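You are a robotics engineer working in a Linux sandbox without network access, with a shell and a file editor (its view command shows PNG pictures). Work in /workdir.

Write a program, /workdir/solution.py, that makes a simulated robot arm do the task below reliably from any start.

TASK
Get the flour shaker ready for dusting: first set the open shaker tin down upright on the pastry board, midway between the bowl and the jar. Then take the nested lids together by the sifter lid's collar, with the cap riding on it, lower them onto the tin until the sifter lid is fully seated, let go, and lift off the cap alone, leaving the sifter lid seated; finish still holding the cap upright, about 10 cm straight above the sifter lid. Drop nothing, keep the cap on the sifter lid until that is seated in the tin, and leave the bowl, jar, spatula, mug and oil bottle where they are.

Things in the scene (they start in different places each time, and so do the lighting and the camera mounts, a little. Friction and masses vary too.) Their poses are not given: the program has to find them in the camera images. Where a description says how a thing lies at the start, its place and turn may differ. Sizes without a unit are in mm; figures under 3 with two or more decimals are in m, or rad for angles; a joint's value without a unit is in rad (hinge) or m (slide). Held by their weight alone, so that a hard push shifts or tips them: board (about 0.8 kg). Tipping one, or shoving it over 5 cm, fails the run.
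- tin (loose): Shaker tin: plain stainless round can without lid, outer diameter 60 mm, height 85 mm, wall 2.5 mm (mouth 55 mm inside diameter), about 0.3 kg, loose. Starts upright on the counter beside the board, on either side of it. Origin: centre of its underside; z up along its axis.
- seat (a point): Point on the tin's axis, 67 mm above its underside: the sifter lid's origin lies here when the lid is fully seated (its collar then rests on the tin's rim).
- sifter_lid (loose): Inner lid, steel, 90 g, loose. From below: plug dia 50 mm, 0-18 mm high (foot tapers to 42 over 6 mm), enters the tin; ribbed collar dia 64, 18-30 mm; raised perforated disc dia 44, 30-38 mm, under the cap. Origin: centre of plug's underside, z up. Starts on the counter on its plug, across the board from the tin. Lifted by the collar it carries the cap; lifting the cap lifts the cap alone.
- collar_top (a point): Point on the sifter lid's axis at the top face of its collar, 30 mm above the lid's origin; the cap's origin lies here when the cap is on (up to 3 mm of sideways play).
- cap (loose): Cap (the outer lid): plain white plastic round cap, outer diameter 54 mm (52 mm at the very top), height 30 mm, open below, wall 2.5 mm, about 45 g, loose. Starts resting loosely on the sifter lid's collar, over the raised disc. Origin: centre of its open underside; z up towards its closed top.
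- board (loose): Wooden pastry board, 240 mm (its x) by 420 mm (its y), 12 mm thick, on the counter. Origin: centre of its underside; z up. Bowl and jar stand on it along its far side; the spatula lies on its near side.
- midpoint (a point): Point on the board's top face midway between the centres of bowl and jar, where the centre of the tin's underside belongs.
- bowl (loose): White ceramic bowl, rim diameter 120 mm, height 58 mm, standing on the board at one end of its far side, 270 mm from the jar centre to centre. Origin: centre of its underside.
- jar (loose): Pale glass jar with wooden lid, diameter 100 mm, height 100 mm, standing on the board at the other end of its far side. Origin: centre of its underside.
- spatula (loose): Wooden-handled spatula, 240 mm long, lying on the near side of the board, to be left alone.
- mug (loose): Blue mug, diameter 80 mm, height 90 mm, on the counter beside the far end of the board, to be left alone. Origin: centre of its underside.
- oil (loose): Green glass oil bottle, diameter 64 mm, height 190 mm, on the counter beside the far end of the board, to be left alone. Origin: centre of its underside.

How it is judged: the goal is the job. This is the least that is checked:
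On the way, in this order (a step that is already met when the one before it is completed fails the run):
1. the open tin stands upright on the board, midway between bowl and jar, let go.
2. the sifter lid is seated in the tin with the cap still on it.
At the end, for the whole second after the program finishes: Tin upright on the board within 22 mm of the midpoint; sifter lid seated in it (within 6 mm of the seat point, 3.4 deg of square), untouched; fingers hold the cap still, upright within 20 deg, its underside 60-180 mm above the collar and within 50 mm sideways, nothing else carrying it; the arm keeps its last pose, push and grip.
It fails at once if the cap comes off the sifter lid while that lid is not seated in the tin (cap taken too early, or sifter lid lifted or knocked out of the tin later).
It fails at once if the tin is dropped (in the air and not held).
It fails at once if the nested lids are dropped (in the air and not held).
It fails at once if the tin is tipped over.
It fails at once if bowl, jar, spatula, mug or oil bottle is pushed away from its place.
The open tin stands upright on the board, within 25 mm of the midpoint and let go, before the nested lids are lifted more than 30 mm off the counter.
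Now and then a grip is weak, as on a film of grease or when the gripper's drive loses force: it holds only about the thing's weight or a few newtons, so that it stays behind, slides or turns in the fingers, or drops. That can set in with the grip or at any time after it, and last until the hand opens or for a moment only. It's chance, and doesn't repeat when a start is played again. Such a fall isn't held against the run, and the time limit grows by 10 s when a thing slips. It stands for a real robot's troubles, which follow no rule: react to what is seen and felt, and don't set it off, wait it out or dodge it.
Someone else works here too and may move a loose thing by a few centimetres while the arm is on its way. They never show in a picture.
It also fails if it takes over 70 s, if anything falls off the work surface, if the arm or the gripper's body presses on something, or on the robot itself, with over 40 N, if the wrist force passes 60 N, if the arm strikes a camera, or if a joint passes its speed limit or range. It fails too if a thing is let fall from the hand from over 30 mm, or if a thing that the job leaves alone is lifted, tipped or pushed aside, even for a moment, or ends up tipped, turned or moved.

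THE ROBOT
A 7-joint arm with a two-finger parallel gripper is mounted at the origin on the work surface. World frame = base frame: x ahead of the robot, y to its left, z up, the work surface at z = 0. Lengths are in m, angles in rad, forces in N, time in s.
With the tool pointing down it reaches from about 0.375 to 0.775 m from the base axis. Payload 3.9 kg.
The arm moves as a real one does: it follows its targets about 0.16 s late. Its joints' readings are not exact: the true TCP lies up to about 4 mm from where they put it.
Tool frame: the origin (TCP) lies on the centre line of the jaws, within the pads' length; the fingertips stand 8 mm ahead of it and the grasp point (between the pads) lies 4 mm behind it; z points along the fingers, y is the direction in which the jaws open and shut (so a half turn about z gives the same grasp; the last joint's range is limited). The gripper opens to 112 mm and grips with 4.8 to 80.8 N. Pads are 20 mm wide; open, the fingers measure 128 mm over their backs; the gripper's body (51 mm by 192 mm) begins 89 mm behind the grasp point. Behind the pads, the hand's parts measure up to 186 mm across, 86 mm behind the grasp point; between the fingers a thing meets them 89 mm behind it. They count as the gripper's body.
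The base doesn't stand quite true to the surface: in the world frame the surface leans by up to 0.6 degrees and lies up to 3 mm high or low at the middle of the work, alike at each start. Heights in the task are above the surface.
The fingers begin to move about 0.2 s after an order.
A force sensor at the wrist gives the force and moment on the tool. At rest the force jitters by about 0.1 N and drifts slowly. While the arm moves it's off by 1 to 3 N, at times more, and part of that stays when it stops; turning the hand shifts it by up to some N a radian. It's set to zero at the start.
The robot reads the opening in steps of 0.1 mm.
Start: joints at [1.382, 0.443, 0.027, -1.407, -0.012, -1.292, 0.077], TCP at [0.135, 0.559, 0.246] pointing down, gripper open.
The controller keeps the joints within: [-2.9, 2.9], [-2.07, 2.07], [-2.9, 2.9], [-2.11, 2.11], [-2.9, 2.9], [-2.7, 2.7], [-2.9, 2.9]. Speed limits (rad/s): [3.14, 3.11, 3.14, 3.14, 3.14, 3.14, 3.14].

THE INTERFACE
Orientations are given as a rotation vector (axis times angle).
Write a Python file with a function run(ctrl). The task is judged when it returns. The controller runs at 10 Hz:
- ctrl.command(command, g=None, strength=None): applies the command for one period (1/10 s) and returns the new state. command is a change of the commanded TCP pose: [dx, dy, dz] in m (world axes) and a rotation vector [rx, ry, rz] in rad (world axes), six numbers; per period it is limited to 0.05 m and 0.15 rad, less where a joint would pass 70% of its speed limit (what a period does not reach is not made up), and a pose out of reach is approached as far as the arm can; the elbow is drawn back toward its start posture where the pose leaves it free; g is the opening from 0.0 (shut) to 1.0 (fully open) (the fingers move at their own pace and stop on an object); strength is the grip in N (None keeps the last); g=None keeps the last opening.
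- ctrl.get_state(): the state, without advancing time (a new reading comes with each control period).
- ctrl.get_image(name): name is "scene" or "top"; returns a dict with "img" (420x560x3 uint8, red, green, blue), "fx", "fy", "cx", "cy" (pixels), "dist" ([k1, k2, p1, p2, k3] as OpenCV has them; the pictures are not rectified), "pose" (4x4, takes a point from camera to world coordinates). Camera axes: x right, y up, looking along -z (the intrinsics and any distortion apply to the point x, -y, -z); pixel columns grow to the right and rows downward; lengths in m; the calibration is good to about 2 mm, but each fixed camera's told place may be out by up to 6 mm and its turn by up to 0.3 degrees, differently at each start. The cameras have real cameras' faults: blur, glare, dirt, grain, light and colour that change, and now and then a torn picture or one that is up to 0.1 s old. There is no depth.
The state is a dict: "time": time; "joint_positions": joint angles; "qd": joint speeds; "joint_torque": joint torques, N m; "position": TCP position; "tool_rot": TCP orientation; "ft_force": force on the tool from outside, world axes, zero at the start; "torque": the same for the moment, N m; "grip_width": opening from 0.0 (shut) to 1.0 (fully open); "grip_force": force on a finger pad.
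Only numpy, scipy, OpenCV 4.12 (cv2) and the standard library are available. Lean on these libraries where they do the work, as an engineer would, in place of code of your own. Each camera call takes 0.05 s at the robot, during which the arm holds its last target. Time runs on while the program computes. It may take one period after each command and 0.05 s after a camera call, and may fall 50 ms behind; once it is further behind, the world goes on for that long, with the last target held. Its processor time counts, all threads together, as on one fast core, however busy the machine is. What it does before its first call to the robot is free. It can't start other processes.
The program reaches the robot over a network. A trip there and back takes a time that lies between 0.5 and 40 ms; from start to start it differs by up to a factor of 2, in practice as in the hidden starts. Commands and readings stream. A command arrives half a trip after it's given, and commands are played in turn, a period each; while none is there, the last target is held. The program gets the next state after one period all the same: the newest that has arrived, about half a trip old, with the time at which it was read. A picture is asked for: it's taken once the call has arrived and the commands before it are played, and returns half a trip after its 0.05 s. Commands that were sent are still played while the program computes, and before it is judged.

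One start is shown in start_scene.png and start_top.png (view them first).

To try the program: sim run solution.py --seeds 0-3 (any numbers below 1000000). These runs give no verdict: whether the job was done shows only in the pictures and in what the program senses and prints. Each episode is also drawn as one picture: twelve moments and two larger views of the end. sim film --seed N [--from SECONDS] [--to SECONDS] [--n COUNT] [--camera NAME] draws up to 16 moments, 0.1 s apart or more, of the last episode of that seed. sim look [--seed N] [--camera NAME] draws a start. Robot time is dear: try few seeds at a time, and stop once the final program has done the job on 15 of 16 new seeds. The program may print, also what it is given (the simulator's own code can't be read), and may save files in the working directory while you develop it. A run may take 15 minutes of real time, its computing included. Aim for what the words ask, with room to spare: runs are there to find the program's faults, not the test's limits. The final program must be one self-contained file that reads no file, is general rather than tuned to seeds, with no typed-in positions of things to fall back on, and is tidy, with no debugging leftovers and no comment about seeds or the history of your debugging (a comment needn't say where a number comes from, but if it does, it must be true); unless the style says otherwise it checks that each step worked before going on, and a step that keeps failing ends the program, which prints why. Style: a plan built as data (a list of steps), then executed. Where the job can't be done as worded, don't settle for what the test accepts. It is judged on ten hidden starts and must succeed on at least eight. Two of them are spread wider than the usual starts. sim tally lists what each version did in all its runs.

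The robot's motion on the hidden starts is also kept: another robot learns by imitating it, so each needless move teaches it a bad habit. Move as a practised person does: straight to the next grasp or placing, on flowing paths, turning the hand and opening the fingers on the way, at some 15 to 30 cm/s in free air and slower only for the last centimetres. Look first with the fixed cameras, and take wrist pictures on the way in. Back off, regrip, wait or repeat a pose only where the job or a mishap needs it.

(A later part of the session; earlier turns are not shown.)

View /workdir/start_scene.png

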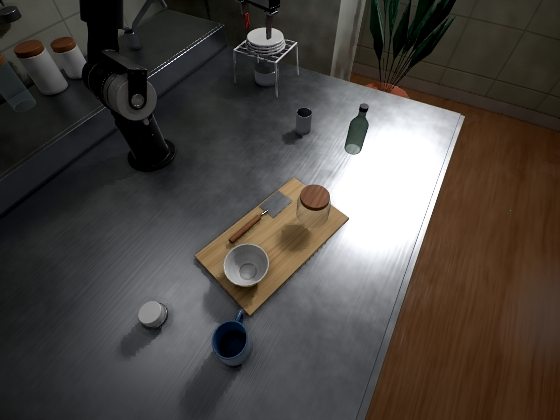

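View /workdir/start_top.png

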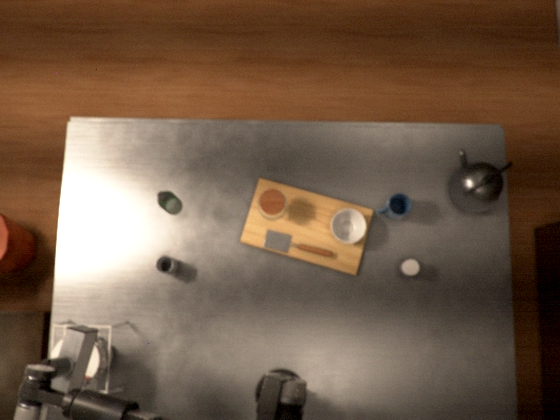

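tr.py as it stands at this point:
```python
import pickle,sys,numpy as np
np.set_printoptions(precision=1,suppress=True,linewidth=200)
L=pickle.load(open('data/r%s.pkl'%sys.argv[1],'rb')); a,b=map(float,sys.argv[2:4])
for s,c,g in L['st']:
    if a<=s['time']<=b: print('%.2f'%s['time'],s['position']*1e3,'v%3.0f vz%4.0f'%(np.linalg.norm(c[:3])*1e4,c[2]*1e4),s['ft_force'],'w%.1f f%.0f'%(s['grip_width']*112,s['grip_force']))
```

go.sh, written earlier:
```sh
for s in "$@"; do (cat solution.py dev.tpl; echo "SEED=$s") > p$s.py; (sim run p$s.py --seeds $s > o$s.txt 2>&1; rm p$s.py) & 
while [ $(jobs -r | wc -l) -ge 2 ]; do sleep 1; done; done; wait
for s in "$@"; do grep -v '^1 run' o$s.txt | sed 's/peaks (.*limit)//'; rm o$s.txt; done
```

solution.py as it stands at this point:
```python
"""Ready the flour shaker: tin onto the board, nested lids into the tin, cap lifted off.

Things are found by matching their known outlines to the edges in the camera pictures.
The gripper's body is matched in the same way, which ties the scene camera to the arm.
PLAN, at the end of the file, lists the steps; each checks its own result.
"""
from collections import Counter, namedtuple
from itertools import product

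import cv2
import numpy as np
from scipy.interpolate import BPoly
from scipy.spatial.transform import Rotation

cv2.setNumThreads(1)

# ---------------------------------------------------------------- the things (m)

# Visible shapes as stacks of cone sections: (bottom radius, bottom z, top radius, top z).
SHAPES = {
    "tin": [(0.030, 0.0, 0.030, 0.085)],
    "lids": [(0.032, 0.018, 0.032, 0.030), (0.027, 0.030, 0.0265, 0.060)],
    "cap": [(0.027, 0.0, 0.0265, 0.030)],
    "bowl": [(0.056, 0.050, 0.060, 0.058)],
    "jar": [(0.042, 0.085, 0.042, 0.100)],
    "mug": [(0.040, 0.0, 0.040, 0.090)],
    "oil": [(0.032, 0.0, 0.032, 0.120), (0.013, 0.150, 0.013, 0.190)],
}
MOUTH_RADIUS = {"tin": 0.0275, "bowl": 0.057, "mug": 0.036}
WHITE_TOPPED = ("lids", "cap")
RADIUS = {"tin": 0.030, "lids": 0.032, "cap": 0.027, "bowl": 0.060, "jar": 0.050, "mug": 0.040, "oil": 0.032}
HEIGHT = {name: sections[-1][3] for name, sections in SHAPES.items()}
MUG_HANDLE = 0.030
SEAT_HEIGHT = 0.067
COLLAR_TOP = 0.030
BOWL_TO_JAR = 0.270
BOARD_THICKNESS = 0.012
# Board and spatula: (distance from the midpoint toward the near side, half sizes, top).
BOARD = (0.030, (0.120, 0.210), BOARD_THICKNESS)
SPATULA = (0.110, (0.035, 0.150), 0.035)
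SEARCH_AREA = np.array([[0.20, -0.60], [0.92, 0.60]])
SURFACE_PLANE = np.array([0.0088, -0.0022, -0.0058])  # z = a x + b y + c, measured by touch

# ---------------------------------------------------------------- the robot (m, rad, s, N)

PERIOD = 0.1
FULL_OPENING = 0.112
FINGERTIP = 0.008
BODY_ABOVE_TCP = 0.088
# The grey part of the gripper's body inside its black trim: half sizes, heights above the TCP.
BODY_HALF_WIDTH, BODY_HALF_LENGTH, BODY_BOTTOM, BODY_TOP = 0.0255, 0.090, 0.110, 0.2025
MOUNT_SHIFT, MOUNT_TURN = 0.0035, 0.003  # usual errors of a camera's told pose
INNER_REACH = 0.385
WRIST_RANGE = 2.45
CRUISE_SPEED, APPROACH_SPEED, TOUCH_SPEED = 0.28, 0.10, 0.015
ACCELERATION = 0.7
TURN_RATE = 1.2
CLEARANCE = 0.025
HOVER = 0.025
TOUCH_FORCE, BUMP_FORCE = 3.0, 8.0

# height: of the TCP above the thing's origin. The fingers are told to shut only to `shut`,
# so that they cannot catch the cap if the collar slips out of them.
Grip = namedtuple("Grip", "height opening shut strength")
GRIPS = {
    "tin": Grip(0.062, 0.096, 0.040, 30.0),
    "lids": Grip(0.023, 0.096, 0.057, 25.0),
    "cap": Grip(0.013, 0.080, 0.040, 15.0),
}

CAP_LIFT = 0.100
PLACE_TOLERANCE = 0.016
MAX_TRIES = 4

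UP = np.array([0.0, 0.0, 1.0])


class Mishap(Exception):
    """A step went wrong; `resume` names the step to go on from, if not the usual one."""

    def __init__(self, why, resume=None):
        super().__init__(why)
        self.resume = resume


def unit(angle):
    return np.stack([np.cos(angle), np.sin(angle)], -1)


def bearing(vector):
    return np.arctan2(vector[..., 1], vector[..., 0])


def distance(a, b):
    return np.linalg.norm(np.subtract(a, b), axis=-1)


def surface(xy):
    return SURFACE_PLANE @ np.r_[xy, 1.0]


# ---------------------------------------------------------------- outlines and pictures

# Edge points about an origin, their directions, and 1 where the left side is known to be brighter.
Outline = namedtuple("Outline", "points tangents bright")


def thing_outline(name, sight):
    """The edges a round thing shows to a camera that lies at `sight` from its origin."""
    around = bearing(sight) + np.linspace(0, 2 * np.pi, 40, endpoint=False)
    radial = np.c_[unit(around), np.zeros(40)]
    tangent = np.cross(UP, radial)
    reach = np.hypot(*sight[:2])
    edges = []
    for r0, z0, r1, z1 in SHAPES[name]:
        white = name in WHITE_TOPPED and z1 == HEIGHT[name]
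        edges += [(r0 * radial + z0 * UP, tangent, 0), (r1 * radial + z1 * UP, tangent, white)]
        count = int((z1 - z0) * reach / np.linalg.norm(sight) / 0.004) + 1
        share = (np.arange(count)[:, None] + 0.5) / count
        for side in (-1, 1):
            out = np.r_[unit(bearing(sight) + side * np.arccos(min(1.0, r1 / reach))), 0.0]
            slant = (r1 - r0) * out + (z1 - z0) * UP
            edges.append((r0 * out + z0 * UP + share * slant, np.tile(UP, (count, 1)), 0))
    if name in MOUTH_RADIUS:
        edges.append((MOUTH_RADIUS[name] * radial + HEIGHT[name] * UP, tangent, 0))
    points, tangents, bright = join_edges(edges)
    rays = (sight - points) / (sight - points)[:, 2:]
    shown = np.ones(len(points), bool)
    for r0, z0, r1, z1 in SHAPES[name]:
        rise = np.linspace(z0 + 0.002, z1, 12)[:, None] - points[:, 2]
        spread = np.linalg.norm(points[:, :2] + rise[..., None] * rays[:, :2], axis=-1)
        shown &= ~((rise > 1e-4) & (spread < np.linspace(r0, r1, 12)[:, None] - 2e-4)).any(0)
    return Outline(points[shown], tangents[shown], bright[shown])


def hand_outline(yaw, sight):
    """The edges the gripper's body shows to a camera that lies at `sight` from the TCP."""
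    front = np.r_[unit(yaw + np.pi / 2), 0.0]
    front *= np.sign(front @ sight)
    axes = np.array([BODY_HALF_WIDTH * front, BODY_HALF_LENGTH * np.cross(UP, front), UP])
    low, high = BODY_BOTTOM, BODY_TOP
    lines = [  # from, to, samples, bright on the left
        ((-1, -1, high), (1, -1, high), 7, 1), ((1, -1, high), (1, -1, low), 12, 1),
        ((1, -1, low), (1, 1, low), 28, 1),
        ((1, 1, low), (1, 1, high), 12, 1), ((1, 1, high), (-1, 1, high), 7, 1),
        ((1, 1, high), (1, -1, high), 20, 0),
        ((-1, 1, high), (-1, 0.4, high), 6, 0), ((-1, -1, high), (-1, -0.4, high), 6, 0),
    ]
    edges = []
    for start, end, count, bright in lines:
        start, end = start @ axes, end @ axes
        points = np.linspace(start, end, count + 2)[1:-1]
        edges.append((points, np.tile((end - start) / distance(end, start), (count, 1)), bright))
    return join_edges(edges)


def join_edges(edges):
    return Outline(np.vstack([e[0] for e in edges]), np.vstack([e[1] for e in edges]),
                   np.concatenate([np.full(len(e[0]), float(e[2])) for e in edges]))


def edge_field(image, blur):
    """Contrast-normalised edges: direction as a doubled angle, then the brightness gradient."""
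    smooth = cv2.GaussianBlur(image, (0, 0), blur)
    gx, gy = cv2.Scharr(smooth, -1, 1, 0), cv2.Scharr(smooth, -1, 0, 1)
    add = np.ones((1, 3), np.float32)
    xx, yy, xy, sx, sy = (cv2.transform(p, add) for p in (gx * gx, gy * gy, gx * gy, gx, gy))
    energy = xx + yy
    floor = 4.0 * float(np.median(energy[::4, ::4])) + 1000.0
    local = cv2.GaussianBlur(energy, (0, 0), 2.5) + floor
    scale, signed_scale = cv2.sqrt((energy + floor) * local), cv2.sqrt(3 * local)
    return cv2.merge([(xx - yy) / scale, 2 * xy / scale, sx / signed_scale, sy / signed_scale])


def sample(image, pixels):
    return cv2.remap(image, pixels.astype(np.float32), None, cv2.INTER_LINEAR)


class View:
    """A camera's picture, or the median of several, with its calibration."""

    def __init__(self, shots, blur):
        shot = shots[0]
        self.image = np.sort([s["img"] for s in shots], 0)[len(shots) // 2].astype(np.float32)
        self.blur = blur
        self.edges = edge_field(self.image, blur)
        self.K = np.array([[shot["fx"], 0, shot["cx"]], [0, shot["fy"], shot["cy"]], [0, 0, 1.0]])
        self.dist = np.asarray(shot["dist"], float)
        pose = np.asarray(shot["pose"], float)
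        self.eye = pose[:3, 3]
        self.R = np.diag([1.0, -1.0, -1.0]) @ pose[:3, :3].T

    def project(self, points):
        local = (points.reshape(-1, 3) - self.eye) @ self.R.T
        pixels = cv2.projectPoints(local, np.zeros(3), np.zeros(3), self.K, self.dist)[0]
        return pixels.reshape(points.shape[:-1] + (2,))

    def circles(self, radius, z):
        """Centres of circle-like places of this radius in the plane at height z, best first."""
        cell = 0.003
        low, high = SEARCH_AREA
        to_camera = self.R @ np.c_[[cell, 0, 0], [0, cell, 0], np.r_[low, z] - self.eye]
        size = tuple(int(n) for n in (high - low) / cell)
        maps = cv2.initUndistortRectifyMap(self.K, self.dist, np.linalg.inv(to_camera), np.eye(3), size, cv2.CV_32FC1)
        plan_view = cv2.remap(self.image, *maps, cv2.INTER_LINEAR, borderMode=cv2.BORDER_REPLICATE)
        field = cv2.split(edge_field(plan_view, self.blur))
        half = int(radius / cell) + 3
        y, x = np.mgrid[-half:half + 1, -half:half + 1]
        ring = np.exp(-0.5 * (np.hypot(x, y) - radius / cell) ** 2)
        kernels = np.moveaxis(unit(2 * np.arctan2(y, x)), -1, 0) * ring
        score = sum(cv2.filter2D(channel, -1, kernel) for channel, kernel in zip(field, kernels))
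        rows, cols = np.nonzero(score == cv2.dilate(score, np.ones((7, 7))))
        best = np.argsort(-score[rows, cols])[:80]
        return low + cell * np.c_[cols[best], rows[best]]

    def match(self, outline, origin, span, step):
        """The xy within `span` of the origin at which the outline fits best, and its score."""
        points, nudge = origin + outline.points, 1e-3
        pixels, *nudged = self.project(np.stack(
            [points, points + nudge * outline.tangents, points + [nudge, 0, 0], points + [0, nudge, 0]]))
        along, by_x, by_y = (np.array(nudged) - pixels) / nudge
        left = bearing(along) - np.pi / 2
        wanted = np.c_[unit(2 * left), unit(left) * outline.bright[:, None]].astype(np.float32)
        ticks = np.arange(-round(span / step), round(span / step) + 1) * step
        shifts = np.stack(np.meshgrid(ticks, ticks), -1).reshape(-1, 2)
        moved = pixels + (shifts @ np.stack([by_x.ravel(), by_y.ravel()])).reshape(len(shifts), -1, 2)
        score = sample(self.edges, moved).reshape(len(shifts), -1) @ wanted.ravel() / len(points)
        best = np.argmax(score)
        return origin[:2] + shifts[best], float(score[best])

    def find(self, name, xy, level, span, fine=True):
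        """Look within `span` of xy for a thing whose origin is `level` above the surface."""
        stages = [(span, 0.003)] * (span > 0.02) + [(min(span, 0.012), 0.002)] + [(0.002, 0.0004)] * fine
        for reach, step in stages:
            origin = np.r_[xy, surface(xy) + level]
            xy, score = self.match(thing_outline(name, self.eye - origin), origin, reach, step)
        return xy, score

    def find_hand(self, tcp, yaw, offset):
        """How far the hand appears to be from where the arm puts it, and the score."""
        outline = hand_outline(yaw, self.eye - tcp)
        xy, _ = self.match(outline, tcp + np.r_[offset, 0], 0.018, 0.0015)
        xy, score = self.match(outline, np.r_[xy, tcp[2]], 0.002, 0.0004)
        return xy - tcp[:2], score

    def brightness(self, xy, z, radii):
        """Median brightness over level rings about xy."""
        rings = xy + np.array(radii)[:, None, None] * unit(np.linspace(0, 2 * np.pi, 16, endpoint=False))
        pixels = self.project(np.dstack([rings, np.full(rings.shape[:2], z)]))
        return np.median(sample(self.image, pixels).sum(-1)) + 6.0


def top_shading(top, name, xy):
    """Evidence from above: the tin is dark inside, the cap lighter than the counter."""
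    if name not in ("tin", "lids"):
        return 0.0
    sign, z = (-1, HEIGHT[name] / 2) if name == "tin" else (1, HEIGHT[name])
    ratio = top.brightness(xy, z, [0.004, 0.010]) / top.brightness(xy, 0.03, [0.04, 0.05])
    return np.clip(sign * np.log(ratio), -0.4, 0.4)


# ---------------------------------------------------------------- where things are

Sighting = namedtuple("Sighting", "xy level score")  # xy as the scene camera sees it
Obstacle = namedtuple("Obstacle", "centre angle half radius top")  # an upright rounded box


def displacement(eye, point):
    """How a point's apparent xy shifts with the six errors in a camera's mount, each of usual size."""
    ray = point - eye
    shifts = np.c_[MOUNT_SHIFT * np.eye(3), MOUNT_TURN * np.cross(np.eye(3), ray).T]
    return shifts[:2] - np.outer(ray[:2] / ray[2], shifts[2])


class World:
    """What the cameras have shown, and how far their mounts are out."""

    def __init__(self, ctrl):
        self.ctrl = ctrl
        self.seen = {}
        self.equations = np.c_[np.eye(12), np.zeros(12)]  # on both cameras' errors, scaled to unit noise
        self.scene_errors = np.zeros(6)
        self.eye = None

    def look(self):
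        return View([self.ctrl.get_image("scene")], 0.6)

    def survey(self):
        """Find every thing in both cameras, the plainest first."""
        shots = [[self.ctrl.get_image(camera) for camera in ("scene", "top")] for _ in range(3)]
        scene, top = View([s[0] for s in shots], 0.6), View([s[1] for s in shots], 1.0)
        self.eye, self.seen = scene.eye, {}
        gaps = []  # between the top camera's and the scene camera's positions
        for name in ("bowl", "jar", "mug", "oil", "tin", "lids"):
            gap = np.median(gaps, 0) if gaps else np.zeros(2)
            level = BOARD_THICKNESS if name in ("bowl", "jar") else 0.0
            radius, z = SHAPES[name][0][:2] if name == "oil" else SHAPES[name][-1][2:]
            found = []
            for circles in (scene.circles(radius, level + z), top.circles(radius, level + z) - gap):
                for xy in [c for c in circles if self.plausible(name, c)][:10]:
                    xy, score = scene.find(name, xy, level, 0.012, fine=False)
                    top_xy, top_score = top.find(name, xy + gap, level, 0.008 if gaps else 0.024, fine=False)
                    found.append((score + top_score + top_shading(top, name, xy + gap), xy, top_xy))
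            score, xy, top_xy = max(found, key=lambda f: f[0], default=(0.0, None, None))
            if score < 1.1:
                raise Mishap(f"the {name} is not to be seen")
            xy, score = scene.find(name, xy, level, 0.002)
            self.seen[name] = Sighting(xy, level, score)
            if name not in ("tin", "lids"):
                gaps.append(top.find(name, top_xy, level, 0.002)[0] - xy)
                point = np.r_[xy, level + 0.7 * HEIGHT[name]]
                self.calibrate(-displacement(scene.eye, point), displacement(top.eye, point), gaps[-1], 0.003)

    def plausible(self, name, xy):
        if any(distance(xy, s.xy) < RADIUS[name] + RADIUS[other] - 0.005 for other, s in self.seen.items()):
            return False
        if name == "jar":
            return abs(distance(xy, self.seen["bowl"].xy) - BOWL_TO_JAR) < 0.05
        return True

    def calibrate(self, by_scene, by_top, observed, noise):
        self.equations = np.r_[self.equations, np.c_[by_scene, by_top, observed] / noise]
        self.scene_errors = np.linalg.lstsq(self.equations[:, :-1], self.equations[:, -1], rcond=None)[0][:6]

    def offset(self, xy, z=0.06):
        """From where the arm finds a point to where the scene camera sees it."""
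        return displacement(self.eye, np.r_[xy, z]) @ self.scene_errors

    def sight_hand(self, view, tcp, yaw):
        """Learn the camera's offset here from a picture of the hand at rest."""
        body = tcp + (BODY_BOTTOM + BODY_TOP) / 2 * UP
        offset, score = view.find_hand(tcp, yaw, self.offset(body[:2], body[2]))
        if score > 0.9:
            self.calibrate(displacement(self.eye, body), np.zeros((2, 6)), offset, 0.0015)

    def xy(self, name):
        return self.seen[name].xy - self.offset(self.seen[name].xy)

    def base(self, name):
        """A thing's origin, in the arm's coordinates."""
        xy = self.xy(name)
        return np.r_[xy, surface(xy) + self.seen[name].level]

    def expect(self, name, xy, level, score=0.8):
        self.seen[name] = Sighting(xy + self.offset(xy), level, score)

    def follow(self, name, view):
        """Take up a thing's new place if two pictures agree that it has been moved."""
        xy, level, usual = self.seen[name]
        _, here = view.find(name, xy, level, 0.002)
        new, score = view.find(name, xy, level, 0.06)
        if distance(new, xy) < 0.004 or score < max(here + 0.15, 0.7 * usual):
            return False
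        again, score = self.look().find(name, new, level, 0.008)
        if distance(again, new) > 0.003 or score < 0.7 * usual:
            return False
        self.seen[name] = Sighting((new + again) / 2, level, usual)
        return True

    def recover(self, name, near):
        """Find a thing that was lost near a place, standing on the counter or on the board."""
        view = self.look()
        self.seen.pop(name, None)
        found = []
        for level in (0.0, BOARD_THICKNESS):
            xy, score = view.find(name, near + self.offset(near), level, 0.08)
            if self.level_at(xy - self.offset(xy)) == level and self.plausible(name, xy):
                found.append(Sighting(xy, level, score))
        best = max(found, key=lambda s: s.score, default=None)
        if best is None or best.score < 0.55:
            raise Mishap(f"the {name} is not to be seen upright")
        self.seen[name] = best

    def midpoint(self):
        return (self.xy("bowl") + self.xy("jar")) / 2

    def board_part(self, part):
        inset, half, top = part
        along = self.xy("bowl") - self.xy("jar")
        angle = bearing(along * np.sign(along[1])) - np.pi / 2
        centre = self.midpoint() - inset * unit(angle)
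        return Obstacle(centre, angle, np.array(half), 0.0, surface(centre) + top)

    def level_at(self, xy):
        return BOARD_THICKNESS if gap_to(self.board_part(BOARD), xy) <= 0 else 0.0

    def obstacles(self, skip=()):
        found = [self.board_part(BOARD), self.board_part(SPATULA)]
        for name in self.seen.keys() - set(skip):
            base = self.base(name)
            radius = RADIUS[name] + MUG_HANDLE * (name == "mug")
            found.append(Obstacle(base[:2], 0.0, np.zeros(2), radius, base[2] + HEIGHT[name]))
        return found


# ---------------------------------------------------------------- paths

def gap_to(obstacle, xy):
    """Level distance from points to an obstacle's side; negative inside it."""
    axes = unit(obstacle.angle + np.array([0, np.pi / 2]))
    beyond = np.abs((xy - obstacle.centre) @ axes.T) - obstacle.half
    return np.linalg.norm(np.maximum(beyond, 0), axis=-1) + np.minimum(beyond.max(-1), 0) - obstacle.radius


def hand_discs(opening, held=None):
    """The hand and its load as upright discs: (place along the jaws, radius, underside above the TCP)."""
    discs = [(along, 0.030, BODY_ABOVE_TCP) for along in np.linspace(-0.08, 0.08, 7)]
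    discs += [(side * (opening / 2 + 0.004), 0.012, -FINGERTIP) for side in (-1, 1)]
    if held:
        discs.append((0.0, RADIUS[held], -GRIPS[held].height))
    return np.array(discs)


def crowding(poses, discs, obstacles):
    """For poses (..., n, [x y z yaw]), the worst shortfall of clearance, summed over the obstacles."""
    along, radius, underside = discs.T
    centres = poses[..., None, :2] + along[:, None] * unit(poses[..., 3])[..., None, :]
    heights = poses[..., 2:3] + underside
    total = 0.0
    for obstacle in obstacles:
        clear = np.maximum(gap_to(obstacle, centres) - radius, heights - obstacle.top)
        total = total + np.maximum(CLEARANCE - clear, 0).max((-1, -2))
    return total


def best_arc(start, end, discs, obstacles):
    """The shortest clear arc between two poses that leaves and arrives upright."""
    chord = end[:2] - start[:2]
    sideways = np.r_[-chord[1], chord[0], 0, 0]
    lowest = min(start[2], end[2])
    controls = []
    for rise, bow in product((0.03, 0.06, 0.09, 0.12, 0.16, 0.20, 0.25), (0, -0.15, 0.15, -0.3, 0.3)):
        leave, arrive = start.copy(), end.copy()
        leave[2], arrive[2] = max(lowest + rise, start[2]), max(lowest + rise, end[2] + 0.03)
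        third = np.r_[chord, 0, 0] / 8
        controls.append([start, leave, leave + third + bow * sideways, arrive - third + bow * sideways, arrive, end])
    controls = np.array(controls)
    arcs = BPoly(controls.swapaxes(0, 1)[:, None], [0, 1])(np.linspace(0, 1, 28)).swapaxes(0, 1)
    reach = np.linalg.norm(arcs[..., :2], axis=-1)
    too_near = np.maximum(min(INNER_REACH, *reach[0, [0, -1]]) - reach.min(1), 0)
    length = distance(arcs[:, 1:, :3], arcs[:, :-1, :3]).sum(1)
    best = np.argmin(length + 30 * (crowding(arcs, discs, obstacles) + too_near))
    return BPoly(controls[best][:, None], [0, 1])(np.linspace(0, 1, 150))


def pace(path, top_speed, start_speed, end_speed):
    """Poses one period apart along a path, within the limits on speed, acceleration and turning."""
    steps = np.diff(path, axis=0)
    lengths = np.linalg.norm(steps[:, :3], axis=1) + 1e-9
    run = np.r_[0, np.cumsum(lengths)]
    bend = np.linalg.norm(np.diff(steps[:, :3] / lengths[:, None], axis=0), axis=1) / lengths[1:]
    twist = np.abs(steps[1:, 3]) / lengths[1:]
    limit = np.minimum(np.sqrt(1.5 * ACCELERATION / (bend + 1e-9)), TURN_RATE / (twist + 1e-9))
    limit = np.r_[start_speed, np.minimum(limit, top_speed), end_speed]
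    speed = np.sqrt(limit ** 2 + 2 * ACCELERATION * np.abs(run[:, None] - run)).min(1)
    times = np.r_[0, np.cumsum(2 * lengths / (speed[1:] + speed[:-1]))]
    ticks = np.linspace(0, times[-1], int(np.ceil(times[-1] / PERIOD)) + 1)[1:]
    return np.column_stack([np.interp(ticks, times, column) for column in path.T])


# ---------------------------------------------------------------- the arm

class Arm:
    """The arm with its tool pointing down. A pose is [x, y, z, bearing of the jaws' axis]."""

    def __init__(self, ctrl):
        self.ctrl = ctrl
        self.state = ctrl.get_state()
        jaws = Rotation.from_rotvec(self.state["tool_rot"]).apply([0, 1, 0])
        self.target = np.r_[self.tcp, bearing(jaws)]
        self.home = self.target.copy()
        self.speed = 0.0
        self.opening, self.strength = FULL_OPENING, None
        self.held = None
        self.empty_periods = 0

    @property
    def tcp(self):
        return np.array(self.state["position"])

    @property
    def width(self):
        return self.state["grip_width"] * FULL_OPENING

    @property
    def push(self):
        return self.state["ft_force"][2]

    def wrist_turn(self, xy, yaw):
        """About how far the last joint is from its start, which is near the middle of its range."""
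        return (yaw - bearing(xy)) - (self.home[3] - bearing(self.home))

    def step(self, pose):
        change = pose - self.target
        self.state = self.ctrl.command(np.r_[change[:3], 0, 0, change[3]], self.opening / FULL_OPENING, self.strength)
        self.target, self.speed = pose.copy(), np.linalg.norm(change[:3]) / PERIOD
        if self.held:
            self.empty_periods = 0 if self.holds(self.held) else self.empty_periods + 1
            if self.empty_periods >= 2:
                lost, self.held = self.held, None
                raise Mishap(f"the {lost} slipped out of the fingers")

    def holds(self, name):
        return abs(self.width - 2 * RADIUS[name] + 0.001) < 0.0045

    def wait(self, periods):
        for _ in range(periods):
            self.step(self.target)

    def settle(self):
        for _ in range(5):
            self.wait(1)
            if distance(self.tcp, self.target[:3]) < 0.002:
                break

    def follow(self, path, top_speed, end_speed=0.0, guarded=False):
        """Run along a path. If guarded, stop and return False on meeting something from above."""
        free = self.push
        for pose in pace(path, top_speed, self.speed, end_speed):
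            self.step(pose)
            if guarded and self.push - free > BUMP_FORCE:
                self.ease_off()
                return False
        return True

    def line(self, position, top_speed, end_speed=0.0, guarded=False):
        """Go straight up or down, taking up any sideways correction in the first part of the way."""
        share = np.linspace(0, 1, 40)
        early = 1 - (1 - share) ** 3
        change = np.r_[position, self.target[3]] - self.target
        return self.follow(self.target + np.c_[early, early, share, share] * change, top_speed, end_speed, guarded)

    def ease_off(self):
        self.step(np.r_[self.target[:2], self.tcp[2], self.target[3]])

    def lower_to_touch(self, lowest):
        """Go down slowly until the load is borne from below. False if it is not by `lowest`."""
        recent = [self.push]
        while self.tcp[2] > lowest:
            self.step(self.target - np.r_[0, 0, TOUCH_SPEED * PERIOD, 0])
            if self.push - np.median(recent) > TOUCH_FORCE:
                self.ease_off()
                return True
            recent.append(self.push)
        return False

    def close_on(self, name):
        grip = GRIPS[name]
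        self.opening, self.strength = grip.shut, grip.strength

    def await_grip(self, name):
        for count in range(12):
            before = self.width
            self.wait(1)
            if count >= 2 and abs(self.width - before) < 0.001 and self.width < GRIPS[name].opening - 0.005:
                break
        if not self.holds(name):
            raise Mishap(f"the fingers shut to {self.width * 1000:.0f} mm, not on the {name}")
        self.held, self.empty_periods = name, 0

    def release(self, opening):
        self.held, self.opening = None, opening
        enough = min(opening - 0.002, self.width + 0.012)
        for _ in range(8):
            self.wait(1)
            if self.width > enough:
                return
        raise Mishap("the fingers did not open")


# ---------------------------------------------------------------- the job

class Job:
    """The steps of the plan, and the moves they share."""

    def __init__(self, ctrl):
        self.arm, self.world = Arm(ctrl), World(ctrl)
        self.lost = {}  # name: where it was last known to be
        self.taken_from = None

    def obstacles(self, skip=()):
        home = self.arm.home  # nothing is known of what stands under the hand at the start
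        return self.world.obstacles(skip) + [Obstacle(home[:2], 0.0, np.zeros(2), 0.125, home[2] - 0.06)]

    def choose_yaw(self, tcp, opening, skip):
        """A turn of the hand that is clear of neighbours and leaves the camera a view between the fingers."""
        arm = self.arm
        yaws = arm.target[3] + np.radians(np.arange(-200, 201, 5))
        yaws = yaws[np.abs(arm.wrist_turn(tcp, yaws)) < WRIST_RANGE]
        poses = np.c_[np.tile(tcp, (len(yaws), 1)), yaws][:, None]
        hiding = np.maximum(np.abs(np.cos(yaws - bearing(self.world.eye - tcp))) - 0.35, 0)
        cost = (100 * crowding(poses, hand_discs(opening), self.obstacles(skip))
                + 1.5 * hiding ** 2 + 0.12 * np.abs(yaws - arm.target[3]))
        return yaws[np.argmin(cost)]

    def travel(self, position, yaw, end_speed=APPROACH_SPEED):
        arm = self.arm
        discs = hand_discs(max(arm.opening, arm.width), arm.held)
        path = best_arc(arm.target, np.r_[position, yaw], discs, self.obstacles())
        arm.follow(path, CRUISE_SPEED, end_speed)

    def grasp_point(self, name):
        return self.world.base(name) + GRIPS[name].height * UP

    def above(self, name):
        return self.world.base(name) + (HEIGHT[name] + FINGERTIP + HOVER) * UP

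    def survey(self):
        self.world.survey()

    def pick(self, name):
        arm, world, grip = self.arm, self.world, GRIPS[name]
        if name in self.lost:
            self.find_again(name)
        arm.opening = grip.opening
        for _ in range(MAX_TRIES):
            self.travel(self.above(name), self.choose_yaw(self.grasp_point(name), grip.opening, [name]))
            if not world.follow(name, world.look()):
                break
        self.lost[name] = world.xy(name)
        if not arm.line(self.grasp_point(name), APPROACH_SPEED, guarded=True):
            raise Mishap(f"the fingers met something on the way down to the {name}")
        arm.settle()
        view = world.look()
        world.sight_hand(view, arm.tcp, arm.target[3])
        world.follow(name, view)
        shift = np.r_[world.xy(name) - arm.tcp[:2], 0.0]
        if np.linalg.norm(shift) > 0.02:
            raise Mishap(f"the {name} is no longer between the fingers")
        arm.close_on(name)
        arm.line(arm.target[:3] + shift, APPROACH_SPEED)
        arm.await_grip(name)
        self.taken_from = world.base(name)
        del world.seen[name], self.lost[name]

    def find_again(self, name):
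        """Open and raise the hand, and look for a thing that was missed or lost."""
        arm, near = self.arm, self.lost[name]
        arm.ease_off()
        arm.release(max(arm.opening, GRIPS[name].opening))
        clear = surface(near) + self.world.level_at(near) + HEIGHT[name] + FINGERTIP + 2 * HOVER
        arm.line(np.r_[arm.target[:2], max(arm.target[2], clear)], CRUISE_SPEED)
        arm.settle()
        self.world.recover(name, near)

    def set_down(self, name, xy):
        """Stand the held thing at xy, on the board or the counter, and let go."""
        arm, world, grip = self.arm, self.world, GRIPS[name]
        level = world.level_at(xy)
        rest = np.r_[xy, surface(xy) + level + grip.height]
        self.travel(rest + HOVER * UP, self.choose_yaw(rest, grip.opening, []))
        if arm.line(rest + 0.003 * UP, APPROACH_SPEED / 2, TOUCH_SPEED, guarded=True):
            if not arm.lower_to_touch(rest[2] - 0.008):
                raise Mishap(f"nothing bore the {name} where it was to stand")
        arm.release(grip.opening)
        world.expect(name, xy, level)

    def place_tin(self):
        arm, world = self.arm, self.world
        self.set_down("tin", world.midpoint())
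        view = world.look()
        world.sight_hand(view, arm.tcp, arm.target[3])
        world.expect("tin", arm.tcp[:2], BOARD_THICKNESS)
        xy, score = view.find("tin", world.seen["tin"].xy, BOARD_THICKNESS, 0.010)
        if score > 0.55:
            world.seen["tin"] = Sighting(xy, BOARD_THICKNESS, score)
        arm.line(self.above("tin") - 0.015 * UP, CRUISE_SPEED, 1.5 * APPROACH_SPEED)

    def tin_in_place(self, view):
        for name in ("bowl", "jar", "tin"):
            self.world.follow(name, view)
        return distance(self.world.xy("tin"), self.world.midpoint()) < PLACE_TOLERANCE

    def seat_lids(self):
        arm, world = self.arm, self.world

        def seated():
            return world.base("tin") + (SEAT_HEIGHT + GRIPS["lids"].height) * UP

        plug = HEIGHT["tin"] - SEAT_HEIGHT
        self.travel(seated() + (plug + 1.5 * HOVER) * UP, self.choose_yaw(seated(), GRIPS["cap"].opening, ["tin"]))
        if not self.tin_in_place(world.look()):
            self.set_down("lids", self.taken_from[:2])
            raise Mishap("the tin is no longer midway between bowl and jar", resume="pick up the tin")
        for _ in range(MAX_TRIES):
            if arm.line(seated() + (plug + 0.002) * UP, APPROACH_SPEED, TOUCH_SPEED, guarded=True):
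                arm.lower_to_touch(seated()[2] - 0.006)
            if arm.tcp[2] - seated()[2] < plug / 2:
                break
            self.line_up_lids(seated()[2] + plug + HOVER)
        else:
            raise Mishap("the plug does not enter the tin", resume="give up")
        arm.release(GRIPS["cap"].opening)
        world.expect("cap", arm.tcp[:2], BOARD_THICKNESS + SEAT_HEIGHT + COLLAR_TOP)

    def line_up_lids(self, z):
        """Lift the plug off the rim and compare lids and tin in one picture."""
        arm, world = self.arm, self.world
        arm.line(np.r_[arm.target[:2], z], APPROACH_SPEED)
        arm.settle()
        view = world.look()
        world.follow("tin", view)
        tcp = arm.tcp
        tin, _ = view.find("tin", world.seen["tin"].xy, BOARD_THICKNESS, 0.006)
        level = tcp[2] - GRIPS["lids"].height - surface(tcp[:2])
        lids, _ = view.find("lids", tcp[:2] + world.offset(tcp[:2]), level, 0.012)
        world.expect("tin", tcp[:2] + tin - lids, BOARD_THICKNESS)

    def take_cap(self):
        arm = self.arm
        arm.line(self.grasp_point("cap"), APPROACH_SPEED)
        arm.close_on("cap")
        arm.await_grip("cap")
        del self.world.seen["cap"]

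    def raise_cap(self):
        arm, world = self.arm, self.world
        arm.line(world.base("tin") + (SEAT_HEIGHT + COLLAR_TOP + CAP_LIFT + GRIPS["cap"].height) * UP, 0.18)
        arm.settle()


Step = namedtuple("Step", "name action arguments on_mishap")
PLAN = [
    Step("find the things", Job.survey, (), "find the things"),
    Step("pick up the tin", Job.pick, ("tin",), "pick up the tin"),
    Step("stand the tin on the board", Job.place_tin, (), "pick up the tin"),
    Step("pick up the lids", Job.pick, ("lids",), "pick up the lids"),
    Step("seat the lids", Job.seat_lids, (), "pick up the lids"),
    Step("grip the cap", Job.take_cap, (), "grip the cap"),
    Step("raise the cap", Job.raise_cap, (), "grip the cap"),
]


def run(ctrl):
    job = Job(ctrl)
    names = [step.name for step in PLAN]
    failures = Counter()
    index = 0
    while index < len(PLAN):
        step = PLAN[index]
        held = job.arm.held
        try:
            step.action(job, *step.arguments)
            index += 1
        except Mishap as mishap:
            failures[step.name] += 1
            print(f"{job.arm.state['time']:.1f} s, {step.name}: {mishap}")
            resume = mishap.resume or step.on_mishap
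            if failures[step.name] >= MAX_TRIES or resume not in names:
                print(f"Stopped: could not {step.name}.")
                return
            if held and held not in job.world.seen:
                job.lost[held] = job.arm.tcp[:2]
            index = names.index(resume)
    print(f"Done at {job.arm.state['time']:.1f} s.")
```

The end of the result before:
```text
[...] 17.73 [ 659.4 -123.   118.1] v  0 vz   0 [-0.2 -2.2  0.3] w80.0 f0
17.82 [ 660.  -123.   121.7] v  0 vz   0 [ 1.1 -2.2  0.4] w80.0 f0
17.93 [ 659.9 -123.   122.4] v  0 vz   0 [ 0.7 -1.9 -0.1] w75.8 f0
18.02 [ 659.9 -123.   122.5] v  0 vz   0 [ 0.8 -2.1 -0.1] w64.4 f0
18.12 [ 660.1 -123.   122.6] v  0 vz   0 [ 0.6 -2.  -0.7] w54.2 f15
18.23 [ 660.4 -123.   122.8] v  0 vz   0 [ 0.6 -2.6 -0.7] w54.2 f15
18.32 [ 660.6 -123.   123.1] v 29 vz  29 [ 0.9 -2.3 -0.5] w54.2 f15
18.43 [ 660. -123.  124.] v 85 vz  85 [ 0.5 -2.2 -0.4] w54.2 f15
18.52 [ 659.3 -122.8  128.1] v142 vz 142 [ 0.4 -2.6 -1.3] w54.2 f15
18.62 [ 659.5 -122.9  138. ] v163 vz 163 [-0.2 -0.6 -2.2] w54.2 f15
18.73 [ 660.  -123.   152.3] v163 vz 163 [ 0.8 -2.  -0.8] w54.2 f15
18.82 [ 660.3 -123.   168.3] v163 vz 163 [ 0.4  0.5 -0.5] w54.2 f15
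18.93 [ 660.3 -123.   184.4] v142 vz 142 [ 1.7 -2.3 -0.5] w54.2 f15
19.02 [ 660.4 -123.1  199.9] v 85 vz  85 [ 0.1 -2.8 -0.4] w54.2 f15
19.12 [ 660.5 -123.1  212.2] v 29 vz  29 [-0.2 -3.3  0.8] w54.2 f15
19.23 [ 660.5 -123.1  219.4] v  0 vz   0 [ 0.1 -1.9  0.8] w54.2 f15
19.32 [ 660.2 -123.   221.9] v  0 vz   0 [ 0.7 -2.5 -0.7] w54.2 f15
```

```bash
cd /workdir; cat > ed.py <<'E'
s=open('solution.py').read()
def rep(a,b):
    global s
    assert s.count(a)==1,(s.count(a),a)
    s=s.replace(a,b)
def done(): open('solution.py','w').write(s)
E
python3 - <<'E'
from ed import *
rep("self.tcp[2], self.target[3]])","self.tcp[2] + 0.001, self.target[3]])")
rep('''        path = best_arc(arm.target, np.r_[position, yaw], discs, self.obstacles())
''','''        start = arm.target.copy()
        for name in self.world.seen:
            if distance(self.world.xy(name), start[:2]) < RADIUS[name] + arm.opening / 2:
                start[2] = max(start[2], self.above(name)[2] - HOVER + 0.003)
        rising = start[2] > arm.target[2]
        path = best_arc(start, np.r_[position, yaw], discs, self.obstacles(), rising)
        if rising:
            path = np.r_[np.linspace(arm.target, start, 20, endpoint=False), path]
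''')
rep("def best_arc(start, end, discs, obstacles):","def best_arc(start, end, discs, obstacles, rising):")
rep("max(lowest + rise, start[2]),","max(lowest + rise, start[2] + 0.04 * rising),")
rep('''        arm.line(self.above("tin") - 0.015 * UP, CRUISE_SPEED, 1.5 * APPROACH_SPEED)
''','')
done()
E
bash go.sh 1 3 4 7 8 9 10 11
```

```text
seed 1: ran (22.31 s, 0.42 s of it while the program computed)
  : {'wrist_N': 38.17, 'joint_speed': 0.36}
  printed:
      [0.8] {'tin': [0.44, -0.29], 'lids': [0.35, 0.42]} [0.55, 0.11]
      [5.6] hand [ 2.7 -1.4] pred [ 3.1 -2.5] 2.5
      [6.3] grip tin 58.7 [ 437.9 -285.6   60.7] yaw -94 q7 -0.6
      [9.6] touch True 7.7 [551.9 107.6  72.5] [-10.1   1.5  31.2]
      [10.1] hand [ 2.1 -3.9] pred [ 2.9 -2.8] 2.36
      [13.3] hand [ 4.4 -7.4] pred [ 3.6 -5.1] 2.46
      [14.0] grip lids 63.4 [347.6 422.4  19.4] yaw -134 q7 1.7
      [18.4] touch True 4.3 [552.  107.9  99.1] [-1.6  0.3  2.2]
      [19.8] grip cap 54.3 [550.9 108.2 121.1] yaw -134 q7 1.0
    Done at 20.9 s.
seed 1 drawn, picture: /workdir/pics/film_34_1.png
seed 3: ran (23.07 s, 0.42 s of it while the program computed)
  : {'wrist_N': 29.55, 'joint_speed': 0.33}; upsets: ['tin was moved 25 mm at 3.7 s']
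  printed:
      [0.8] {'tin': [0.5, -0.3], 'lids': [0.43, 0.44]} [0.51, 0.07]
      [4.8] MOVED tin [ 485.9 -275.8]
      [6.5] hand [-2.2 -0.8] pred [1.5 0.7] 1.9
      [7.2] grip tin 59.9 [ 488.6 -274.1   59.5] yaw -99 q7 -0.4
      [10.4] touch True 5.9 [513.5  72.7  70.5] [-6.4  0.3 23. ]
      [10.8] hand [-2.  -4.2] pred [-1.6 -1.6] 1.59
      [14.2] hand [ 0.2 -6.7] pred [-1.3 -5.6] 1.5
      [14.9] grip lids 63.4 [428.3 447.7  20.8] yaw -134 q7 1.6
      [19.2] touch True 7.0 [514.8  68.6 101.6] [-4.8  1.2 18.7]
      [20.6] grip cap 52.5 [515.   68.6 121. ] yaw -134 q7 0.9
    Done at 21.7 s.
seed 3 drawn, picture: /workdir/pics/film_35_3.png
seed 4: ran (19.85 s, 0.53 s of it while the program computed)
  : {'wrist_N': 32.94, 'joint_speed': 0.23}
  printed:
      [0.9] {'tin': [0.44, 0.45], 'lids': [0.48, -0.28]} [0.58, -0.04]
      [3.7] hand [-4.8  1.9] pred [-1.4  3.4] 1.57
      [4.4] grip tin 60.0 [441.8 447.2  59.1] yaw 1 q7 -0.7
      [8.0] touch True 8.0 [586.4 -36.5  73.5] [-4.8  3.7 25. ]
      [8.5] hand [-6.4  1.3] pred [-3.   0.5] 1.78
      [11.3] hand [-7.7  2.3] pred [-5.1  0.4] 1.29
      [12.0] grip lids 63.4 [ 485.5 -282.3   22.1] yaw 1 q7 -2.1
      [16.0] touch True 5.8 [583.8 -33.2 101.2] [-2.5  0.6 12.7]
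      [17.4] grip cap 53.1 [583.6 -32.4 121.8] yaw 6 q7 -1.7
    Done at 18.5 s.
seed 4 drawn, picture: /workdir/pics/film_36_4.png
seed 7: stopped at 18.72 s: the program stopped with an error, or used up its computing time (18.72 s, 0.4 s of it while the program computed)
  : {'wrist_N': 27.08, 'joint_speed': 0.36}
  printed:
    Traceback (most recent call last):
      File "/workdir/p7.py", line 787, in run
        try: _run(C())
             ~~~~^^^^^
      File "/workdir/p7.py", line 749, in run
        step.action(job, *step.arguments)
        ~~~~~~~~~~~^^^^^^^^^^^^^^^^^^^^^^
      File "/workdir/p7.py", line 717, in take_cap
        arm.line(self.grasp_point("cap"), APPROACH_SPEED)
                 ~~~~~~~~~~~~~~~~^^^^^^^
      File "/workdir/p7.py", line 610, in grasp_point
        return self.world.base(name) + GRIPS[name].height * UP
               ~~~~~~~~~~~~~~~^^^^^^
      File "/workdir/p7.py", line 341, in base
        xy = self.xy(name)
      File "/workdir/p7.py", line 337, in xy
        return self.seen[name].xy - self.offset(self.seen[name].xy)
               ~~~~~~~~~^^^^^^
    KeyError: 'cap'
      [0.9] {'tin': [0.5, 0.38], 'lids': [0.39, -0.27]} [0.58, 0.04]
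      [3.9] hand [-0.4 -0.1] pred [0.4 1.8] 1.32
      [4.6] grip tin 59.9 [498.2 385.   59.8] yaw 21 q7 -1.2
      [7.8] touch True 8.0 [583.6  42.5  73.2] [-5.3  2.8 21.7]
      [8.3] hand [-2.9  0.2] pred [-0.6  0.2] 1.33
      [11.8] hand [-5.   1.2] pred [-2.4  0.8] 2.14
      [12.5] grip lids 63.4 [ 395.1 -271.4   21. ] yaw -94 q7 -0.7
      [16.6] touch True 5.2 [582.7  40.4 100.4] [-1.2 -0.9  6.1]
      [18.0] grip cap 53.8 [583.5  41.1 122. ] yaw -139 q7 1.0
    18.6 s, raise the cap: the cap slipped out of the fingers
seed 7 drawn, picture: /workdir/pics/film_37_7.png
seed 8: ran (21.62 s, 0.45 s of it while the program computed)
  : {'wrist_N': 34.38, 'joint_speed': 0.4}; upsets: ['tin was moved 16 mm at 2.6 s']
  printed:
      [1.0] {'tin': [0.44, 0.35], 'lids': [0.41, -0.35]} [0.58, 0.01]
      [3.0] MOVED tin [454.2 358.1]
      [4.7] hand [  9.  -11.7] pred [ 4.9 -4.6] 1.63
      [5.4] grip tin 59.9 [450.9 363.   59.3] yaw 1 q7 -0.9
      [8.6] touch True 7.9 [572.9  18.9  73.1] [-5.5  2.6 23.8]
      [9.1] hand [ 5.  -6.6] pred [ 6.5 -6.6] 1.63
      [12.5] hand [ 4.3 -3.1] pred [ 6.2 -2.7] 1.98
      [13.2] grip lids 63.4 [ 407.7 -350.2   21. ] yaw -79 q7 -1.0
      [17.7] touch True 4.3 [574.6  20.5  99.5] [-4.7  4.4 25.6]
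      [19.1] grip cap 54.3 [574.2  20.6 121.8] yaw -134 q7 0.8
    Done at 20.2 s.
seed 8 drawn, picture: /workdir/pics/film_38_8.png
seed 9: ran (21.92 s, 0.5 s of it while the program computed)
  : {'wrist_N': 16.91, 'joint_speed': 0.37}; upsets: ['tin was moved 22 mm at 2.8 s']
  printed:
      [0.9] {'tin': [0.59, 0.4], 'lids': [0.44, -0.4]} [0.56, 0.02]
      [3.2] MOVED tin [568.5 393.9]
      [4.9] hand [-4.5  3.2] pred [-4.1  4.3] 1.96
      [5.6] grip tin 58.9 [568.2 395.2  60.1] yaw -9 q7 -0.7
      [9.0] touch True 7.9 [563.   17.9  73. ] [-3.4  2.  16.3]
      [9.5] hand [-6.   1.3] pred [-3.8  1.7] 2.07
      [12.9] hand [-6.6  1.7] pred [-5.1 -0.2] 1.8
      [13.7] grip lids 63.4 [ 440.6 -402.3   21.2] yaw -79 q7 -1.0
      [18.0] touch True 5.5 [564.6  20.3 100.6] [-1.2 -1.2 -1. ]
      [19.4] grip cap 53.3 [564.5  20.7 121.7] yaw -134 q7 0.8
    Done at 20.5 s.
seed 9 drawn, picture: /workdir/pics/film_39_9.png
seed 10: ran (20.42 s, 0.47 s of it while the program computed)
  : {'wrist_N': 38.03, 'joint_speed': 0.33}
  printed:
      [0.9] {'tin': [0.48, 0.32], 'lids': [0.47, -0.32]} [0.58, 0.05]
      [4.0] hand [1.5 4. ] pred [1.5 3.3] 1.57
      [4.7] grip tin 60.0 [478.7 321.2  59.7] yaw 1 q7 -1.0
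      [7.8] touch True 8.0 [579.4  52.1  73.2] [-6.7  2.4 25.3]
      [8.3] hand [0.2 2.9] pred [1.7 2.5] 1.63
      [11.6] hand [-1.5  3.4] pred [0.4 1.5] 2.01
      [12.2] grip lids 63.4 [ 473.6 -321.5   22. ] yaw -94 q7 -0.6
      [16.5] touch True 4.9 [580.1  47.  100.1] [-5.9  2.7 31.3]
      [17.9] grip cap 53.5 [579.4  47.  121.7] yaw -134 q7 0.9
    Done at 19.0 s.
seed 10 drawn, picture: /workdir/pics/film_40_10.png
seed 11: ran (21.02 s, 0.44 s of it while the program computed)
  : {'wrist_N': 32.48, 'joint_speed': 0.48}
  printed:
      [0.9] {'tin': [0.55, 0.41], 'lids': [0.37, -0.39]} [0.49, -0.09]
      [4.0] hand [ -4.5 -11.4] pred [ 1.9 -3.9] 1.72
      [4.7] grip tin 59.4 [556.4 411.8  60. ] yaw -9 q7 -0.7
      [8.5] touch True 8.0 [493.4 -87.5  72.7] [-3.8  1.6 22. ]
      [9.0] hand [-4.6 -6.9] pred [-2.4 -6.9] 1.77
      [12.2] hand [-4.4 -4.3] pred [-3.3 -5.8] 1.8
      [12.8] grip lids 63.4 [ 380.2 -387.4   21.3] yaw -79 q7 -1.1
      [17.1] touch True 4.8 [495.  -85.5  99.5] [-4.2  2.7 30.4]
      [18.5] grip cap 53.6 [494.  -85.  121.3] yaw -139 q7 0.7
    Done at 19.6 s.
seed 11 drawn, picture: /workdir/pics/film_41_11.png
```

```bash
cd /workdir; python3 tr.py 7 17.3 19; echo; python3 tr.py 3 2.9 5.8;  python3 tr.py 3 6.6 7.7; python3 tr.py 3 9.6 10.8; echo; python3 tr.py 8 2 3;echo; python3 tr.py 9 2.2 3.2; wc solution.py
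```

```text
17.34 [580.2  40.5 106.3] v 70 vz  70 [-0.3 -1.1 -0.2] w80.0 f0
17.44 [580.3  40.6 112.5] v 24 vz  24 [-0.6 -1.5 -0.3] w80.0 f0
17.54 [582.   40.8 118.5] v  0 vz   0 [-0.5 -0.3  0.1] w80.0 f0
17.64 [582.6  40.9 121.1] v  0 vz   0 [-0.1 -0.8  0.2] w80.0 f0
17.74 [582.6  41.  121.5] v  0 vz   0 [-0.5 -0.8 -0.2] w74.9 f0
17.84 [582.8  41.  121.6] v  0 vz   0 [-0.5 -0.7 -0.5] w63.4 f0
17.94 [583.1  41.  121.8] v  0 vz   0 [-0.3 -0.4 -0.5] w53.8 f15
18.04 [583.5  41.1 122. ] v  0 vz   0 [-0.4 -1.  -0.2] w53.8 f15
18.14 [583.8  41.1 122.3] v 29 vz  29 [-0.8 -0.5 -0.8] w53.8 f15
18.24 [583.3  41.1 123.4] v 85 vz  85 [-0.1 -0.6 -0.2] w53.8 f15
18.34 [581.5  40.8 127.5] v142 vz 142 [-1.4 -0.3 -1.2] w52.5 f3
18.44 [581.8  40.8 137.8] v163 vz 163 [-0.5 -1.1 -0.2] w52.5 f3
18.54 [582.3  40.9 152.4] v163 vz 163 [-0.6  0.   0.6] w44.1 f0
18.64 [582.5  40.8 168.4] v163 vz 163 [ 0.7 -0.5 -0.7] w40.6 f0

2.95 [398.7 165.9 200.6] v279 vz -34 [-0.9 -1.3 -1.2] w96.0 f0
3.05 [409.1 140.2 197.3] v279 vz -34 [-0.6 -1.9 -0.4] w96.0 f0
3.15 [417.7 113.9 192.8] v279 vz -34 [-1.4  0.8 -0.4] w96.0 f0
3.25 [425.7  87.5 188.3] v279 vz -35 [ 0.6 -1.6 -1.4] w96.0 f0
3.35 [435.1  61.7 184.9] v279 vz -35 [-0.4 -1.5 -1.4] w96.0 f0
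3.45 [444.1  35.8 181.6] v279 vz -35 [-1.9  0.4 -0.6] w96.0 f0
3.55 [452.7   9.6 178.2] v279 vz -36 [-1.3  2.2  0.1] w96.0 f0
3.65 [460.8 -16.7 174.7] v279 vz -36 [ 1.2 -1.2  0.4] w96.0 f0
3.75 [468.4 -43.6 171.4] v279 vz -37 [-0.6 -0.3  0.4] w96.0 f0
3.85 [475.6 -71.6 168.2] v279 vz -37 [-0.5 -1.1 -0.4] w96.0 f0
3.95 [ 482.3 -100.5  165. ] v279 vz -38 [ 0.3 -0.5  0.6] w96.0 f0
4.05 [ 488.8 -127.9  161.5] v279 vz -39 [ 0.  -1.3  0.8] w96.0 f0
4.15 [ 493.6 -155.   157.8] v279 vz -41 [ 1.3 -0.6 -1.4] w96.0 f0
4.25 [ 497.6 -182.3  153.9] v279 vz -45 [ 0.9 -1.8 -0.2] w96.0 f0
4.35 [ 500.6 -209.7  149.8] v278 vz -51 [ 0.4 -2.2 -1.1] w96.0 f0
4.45 [ 502.1 -237.1  145.2] v232 vz -55 [-1.1 -0.7  1.1] w96.0 f0
4.55 [ 501.8 -262.4  140. ] v163 vz -61 [0.1 0.7 0.4] w96.0 f0
4.65 [ 499.1 -281.4  134. ] v 93 vz -75 [ 0.4 -1.4  0.5] w96.0 f0
4.91 [ 497.1 -296.6  121. ] v116 vz 116 [-0.6  0.3 -1.5] w96.0 f0
5.01 [ 498.8 -297.3  122.3] v127 vz 122 [ 0.7 -1.  -1.4] w96.0 f0
5.11 [ 497.5 -294.9  128.9] v 95 vz  42 [ 0.8 -2.1 -1. ] w96.0 f0
5.21 [ 497.2 -293.2  139.8] v 95 vz -39 [ 0.4 -1.7  0.5] w96.0 f0
5.31 [ 491.2 -287.8  143.5] v126 vz-120 [ 0.2 -0.9  0.2] w96.0 f0
5.41 [ 487.6 -281.4  137.9] v123 vz-122 [-0.1 -0.2  1.1] w96.0 f0
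5.58 [ 487.4 -275.5  125. ] v 91 vz -91 [ 0.1 -0.4 -0.1] w96.0 f0
5.68 [ 488.2 -274.   117.6] v 90 vz -90 [-0.3 -0.1  0.9] w96.0 f0
5.78 [ 488.1 -273.2  107.9] v 90 vz -90 [ 0.2 -1.1 -0.3] w96.0 f0
6.66 [ 486.1 -275.1   60.6] v 18 vz   0 [-0.1  0.2 -0.1] w96.0 f0
6.76 [ 486.8 -274.3   60.2] v  0 vz   0 [ 0.3  0.1 -0. ] w90.9 f0
6.86 [ 487.5 -273.8   59.7] v  0 vz   0 [-0.2 -0.1 -0.4] w79.4 f0
6.96 [ 487.8 -273.8   59.4] v  0 vz   0 [-0.2 -0.2 -0.1] w67.1 f0
7.06 [ 488.1 -274.    59.2] v  0 vz   0 [-1.1  0.7  3.2] w59.9 f30
7.16 [ 488.6 -274.1   59.5] v  0 vz   0 [-0.2 -0.7 -3.9] w59.9 f30
7.26 [ 489.3 -274.4   60.4] v 36 vz  36 [ 0.1 -0.6 -4.1] w59.9 f30
7.36 [ 490.3 -275.    62.7] v 98 vz  98 [ 0.3 -1.  -4.5] w59.9 f30
7.46 [ 488.5 -274.1   68.1] v167 vz 166 [-0.  -0.5 -4.4] w59.9 f30
7.56 [ 486.5 -272.7   79.5] v233 vz 225 [ 1.2 -1.2 -5.3] w59.9 f30
7.66 [ 484.7 -271.8   97.8] v261 vz 218 [-1.3 -3.3 -4.5] w59.9 f30
9.66 [514.3  70.2  84.8] v 37 vz -37 [-0.5 -0.7 -3.5] w59.9 f30
9.76 [513.8  71.2  79.9] v 15 vz -15 [ 0.  -0.4 -3.2] w59.9 f30
9.86 [513.5  72.1  76.6] v 15 vz -15 [-0.2 -0.8 -3.8] w59.9 f30
9.96 [513.3  72.9  74.6] v 15 vz -15 [-0.1 -0.9 -3.8] w59.9 f30
10.06 [513.3  73.6  73. ] v 15 vz -15 [-0.2  0.1 -3.7] w59.9 f30
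10.16 [513.3  73.3  71.4] v 15 vz -15 [-0.1 -0.6 -3.9] w59.9 f30
10.26 [513.5  72.7  70.6] v 15 vz -15 [-3.7  1.  16. ] w59.9 f30
10.36 [513.5  72.7  70.5] v 50 vz  50 [-6.4  0.3 23. ] w59.9 f30
10.46 [513.6  72.6  70.5] v  0 vz   0 [-7.1  1.2 25.8] w59.9 f30
10.56 [513.7  72.6  70.4] v  0 vz   0 [-7.6  1.5 28.6] w59.9 f30
10.66 [513.7  72.4  70.1] v  0 vz   0 [-0.1 -0.6 -1.1] w65.0 f0
10.76 [513.8  72.   70.1] v  0 vz   0 [-0.2 -0.6 -0.8] w76.5 f0

2.07 [288.6 456.3 224.4] v268 vz -49 [-0.2  0.  -1.2] w96.0 f0
2.17 [310.6 441.6 222.1] v268 vz -56 [ 1.5 -0.9  0. ] w96.0 f0
2.27 [332.6 427.1 219.2] v268 vz -66 [ 1.1  0.8 -0.9] w96.0 f0
2.37 [354.3 412.4 213.8] v268 vz -82 [ 2.2  0.5 -0.2] w96.0 f0
2.47 [375.6 397.6 206.8] v268 vz-111 [ 0.4 -0.6 -0.8] w96.0 f0
2.57 [396.2 383.  197.6] v260 vz-159 [ 0.4 -0.6 -1.9] w96.0 f0
2.67 [416.2 370.1 186.1] v229 vz-198 [ 2.  -0.9 -1.4] w96.0 f0
2.77 [432.4 359.4 170.5] v191 vz-188 [-0.1 -1.1  0.2] w96.0 f0
2.87 [441.9 352.2 152. ] v128 vz-128 [ 1.3 -1.6 -0.3] w96.0 f0

2.29 [402.1 468.7 221.6] v276 vz -44 [-0.1  0.8  0.5] w96.0 f0
2.39 [428.2 459.2 217.7] v276 vz -50 [2.  0.3 2.8] w96.0 f0
2.49 [453.4 450.9 213.1] v276 vz -59 [-0.5  0.1  1.6] w96.0 f0
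2.59 [479.  442.1 208. ] v276 vz -74 [ 0.6 -0.7  0.1] w96.0 f0
2.69 [504.5 433.5 201.7] v276 vz -99 [-0.  -0.2  1.6] w96.0 f0
2.79 [529.5 425.  193.6] v273 vz-145 [1.3 0.  2.1] w96.0 f0
2.89 [552.8 416.7 182.2] v234 vz-187 [1.9 2.1 1.9] w96.0 f0
2.99 [570.1 408.5 166.4] v199 vz-193 [ 1.3 -0.4 -0.3] w96.0 f0
3.09 [581.5 404.6 147.8] v133 vz-132 [-0.7 -1.9 -0.7] w96.0 f0
  761  4056 34393 solution.py
```

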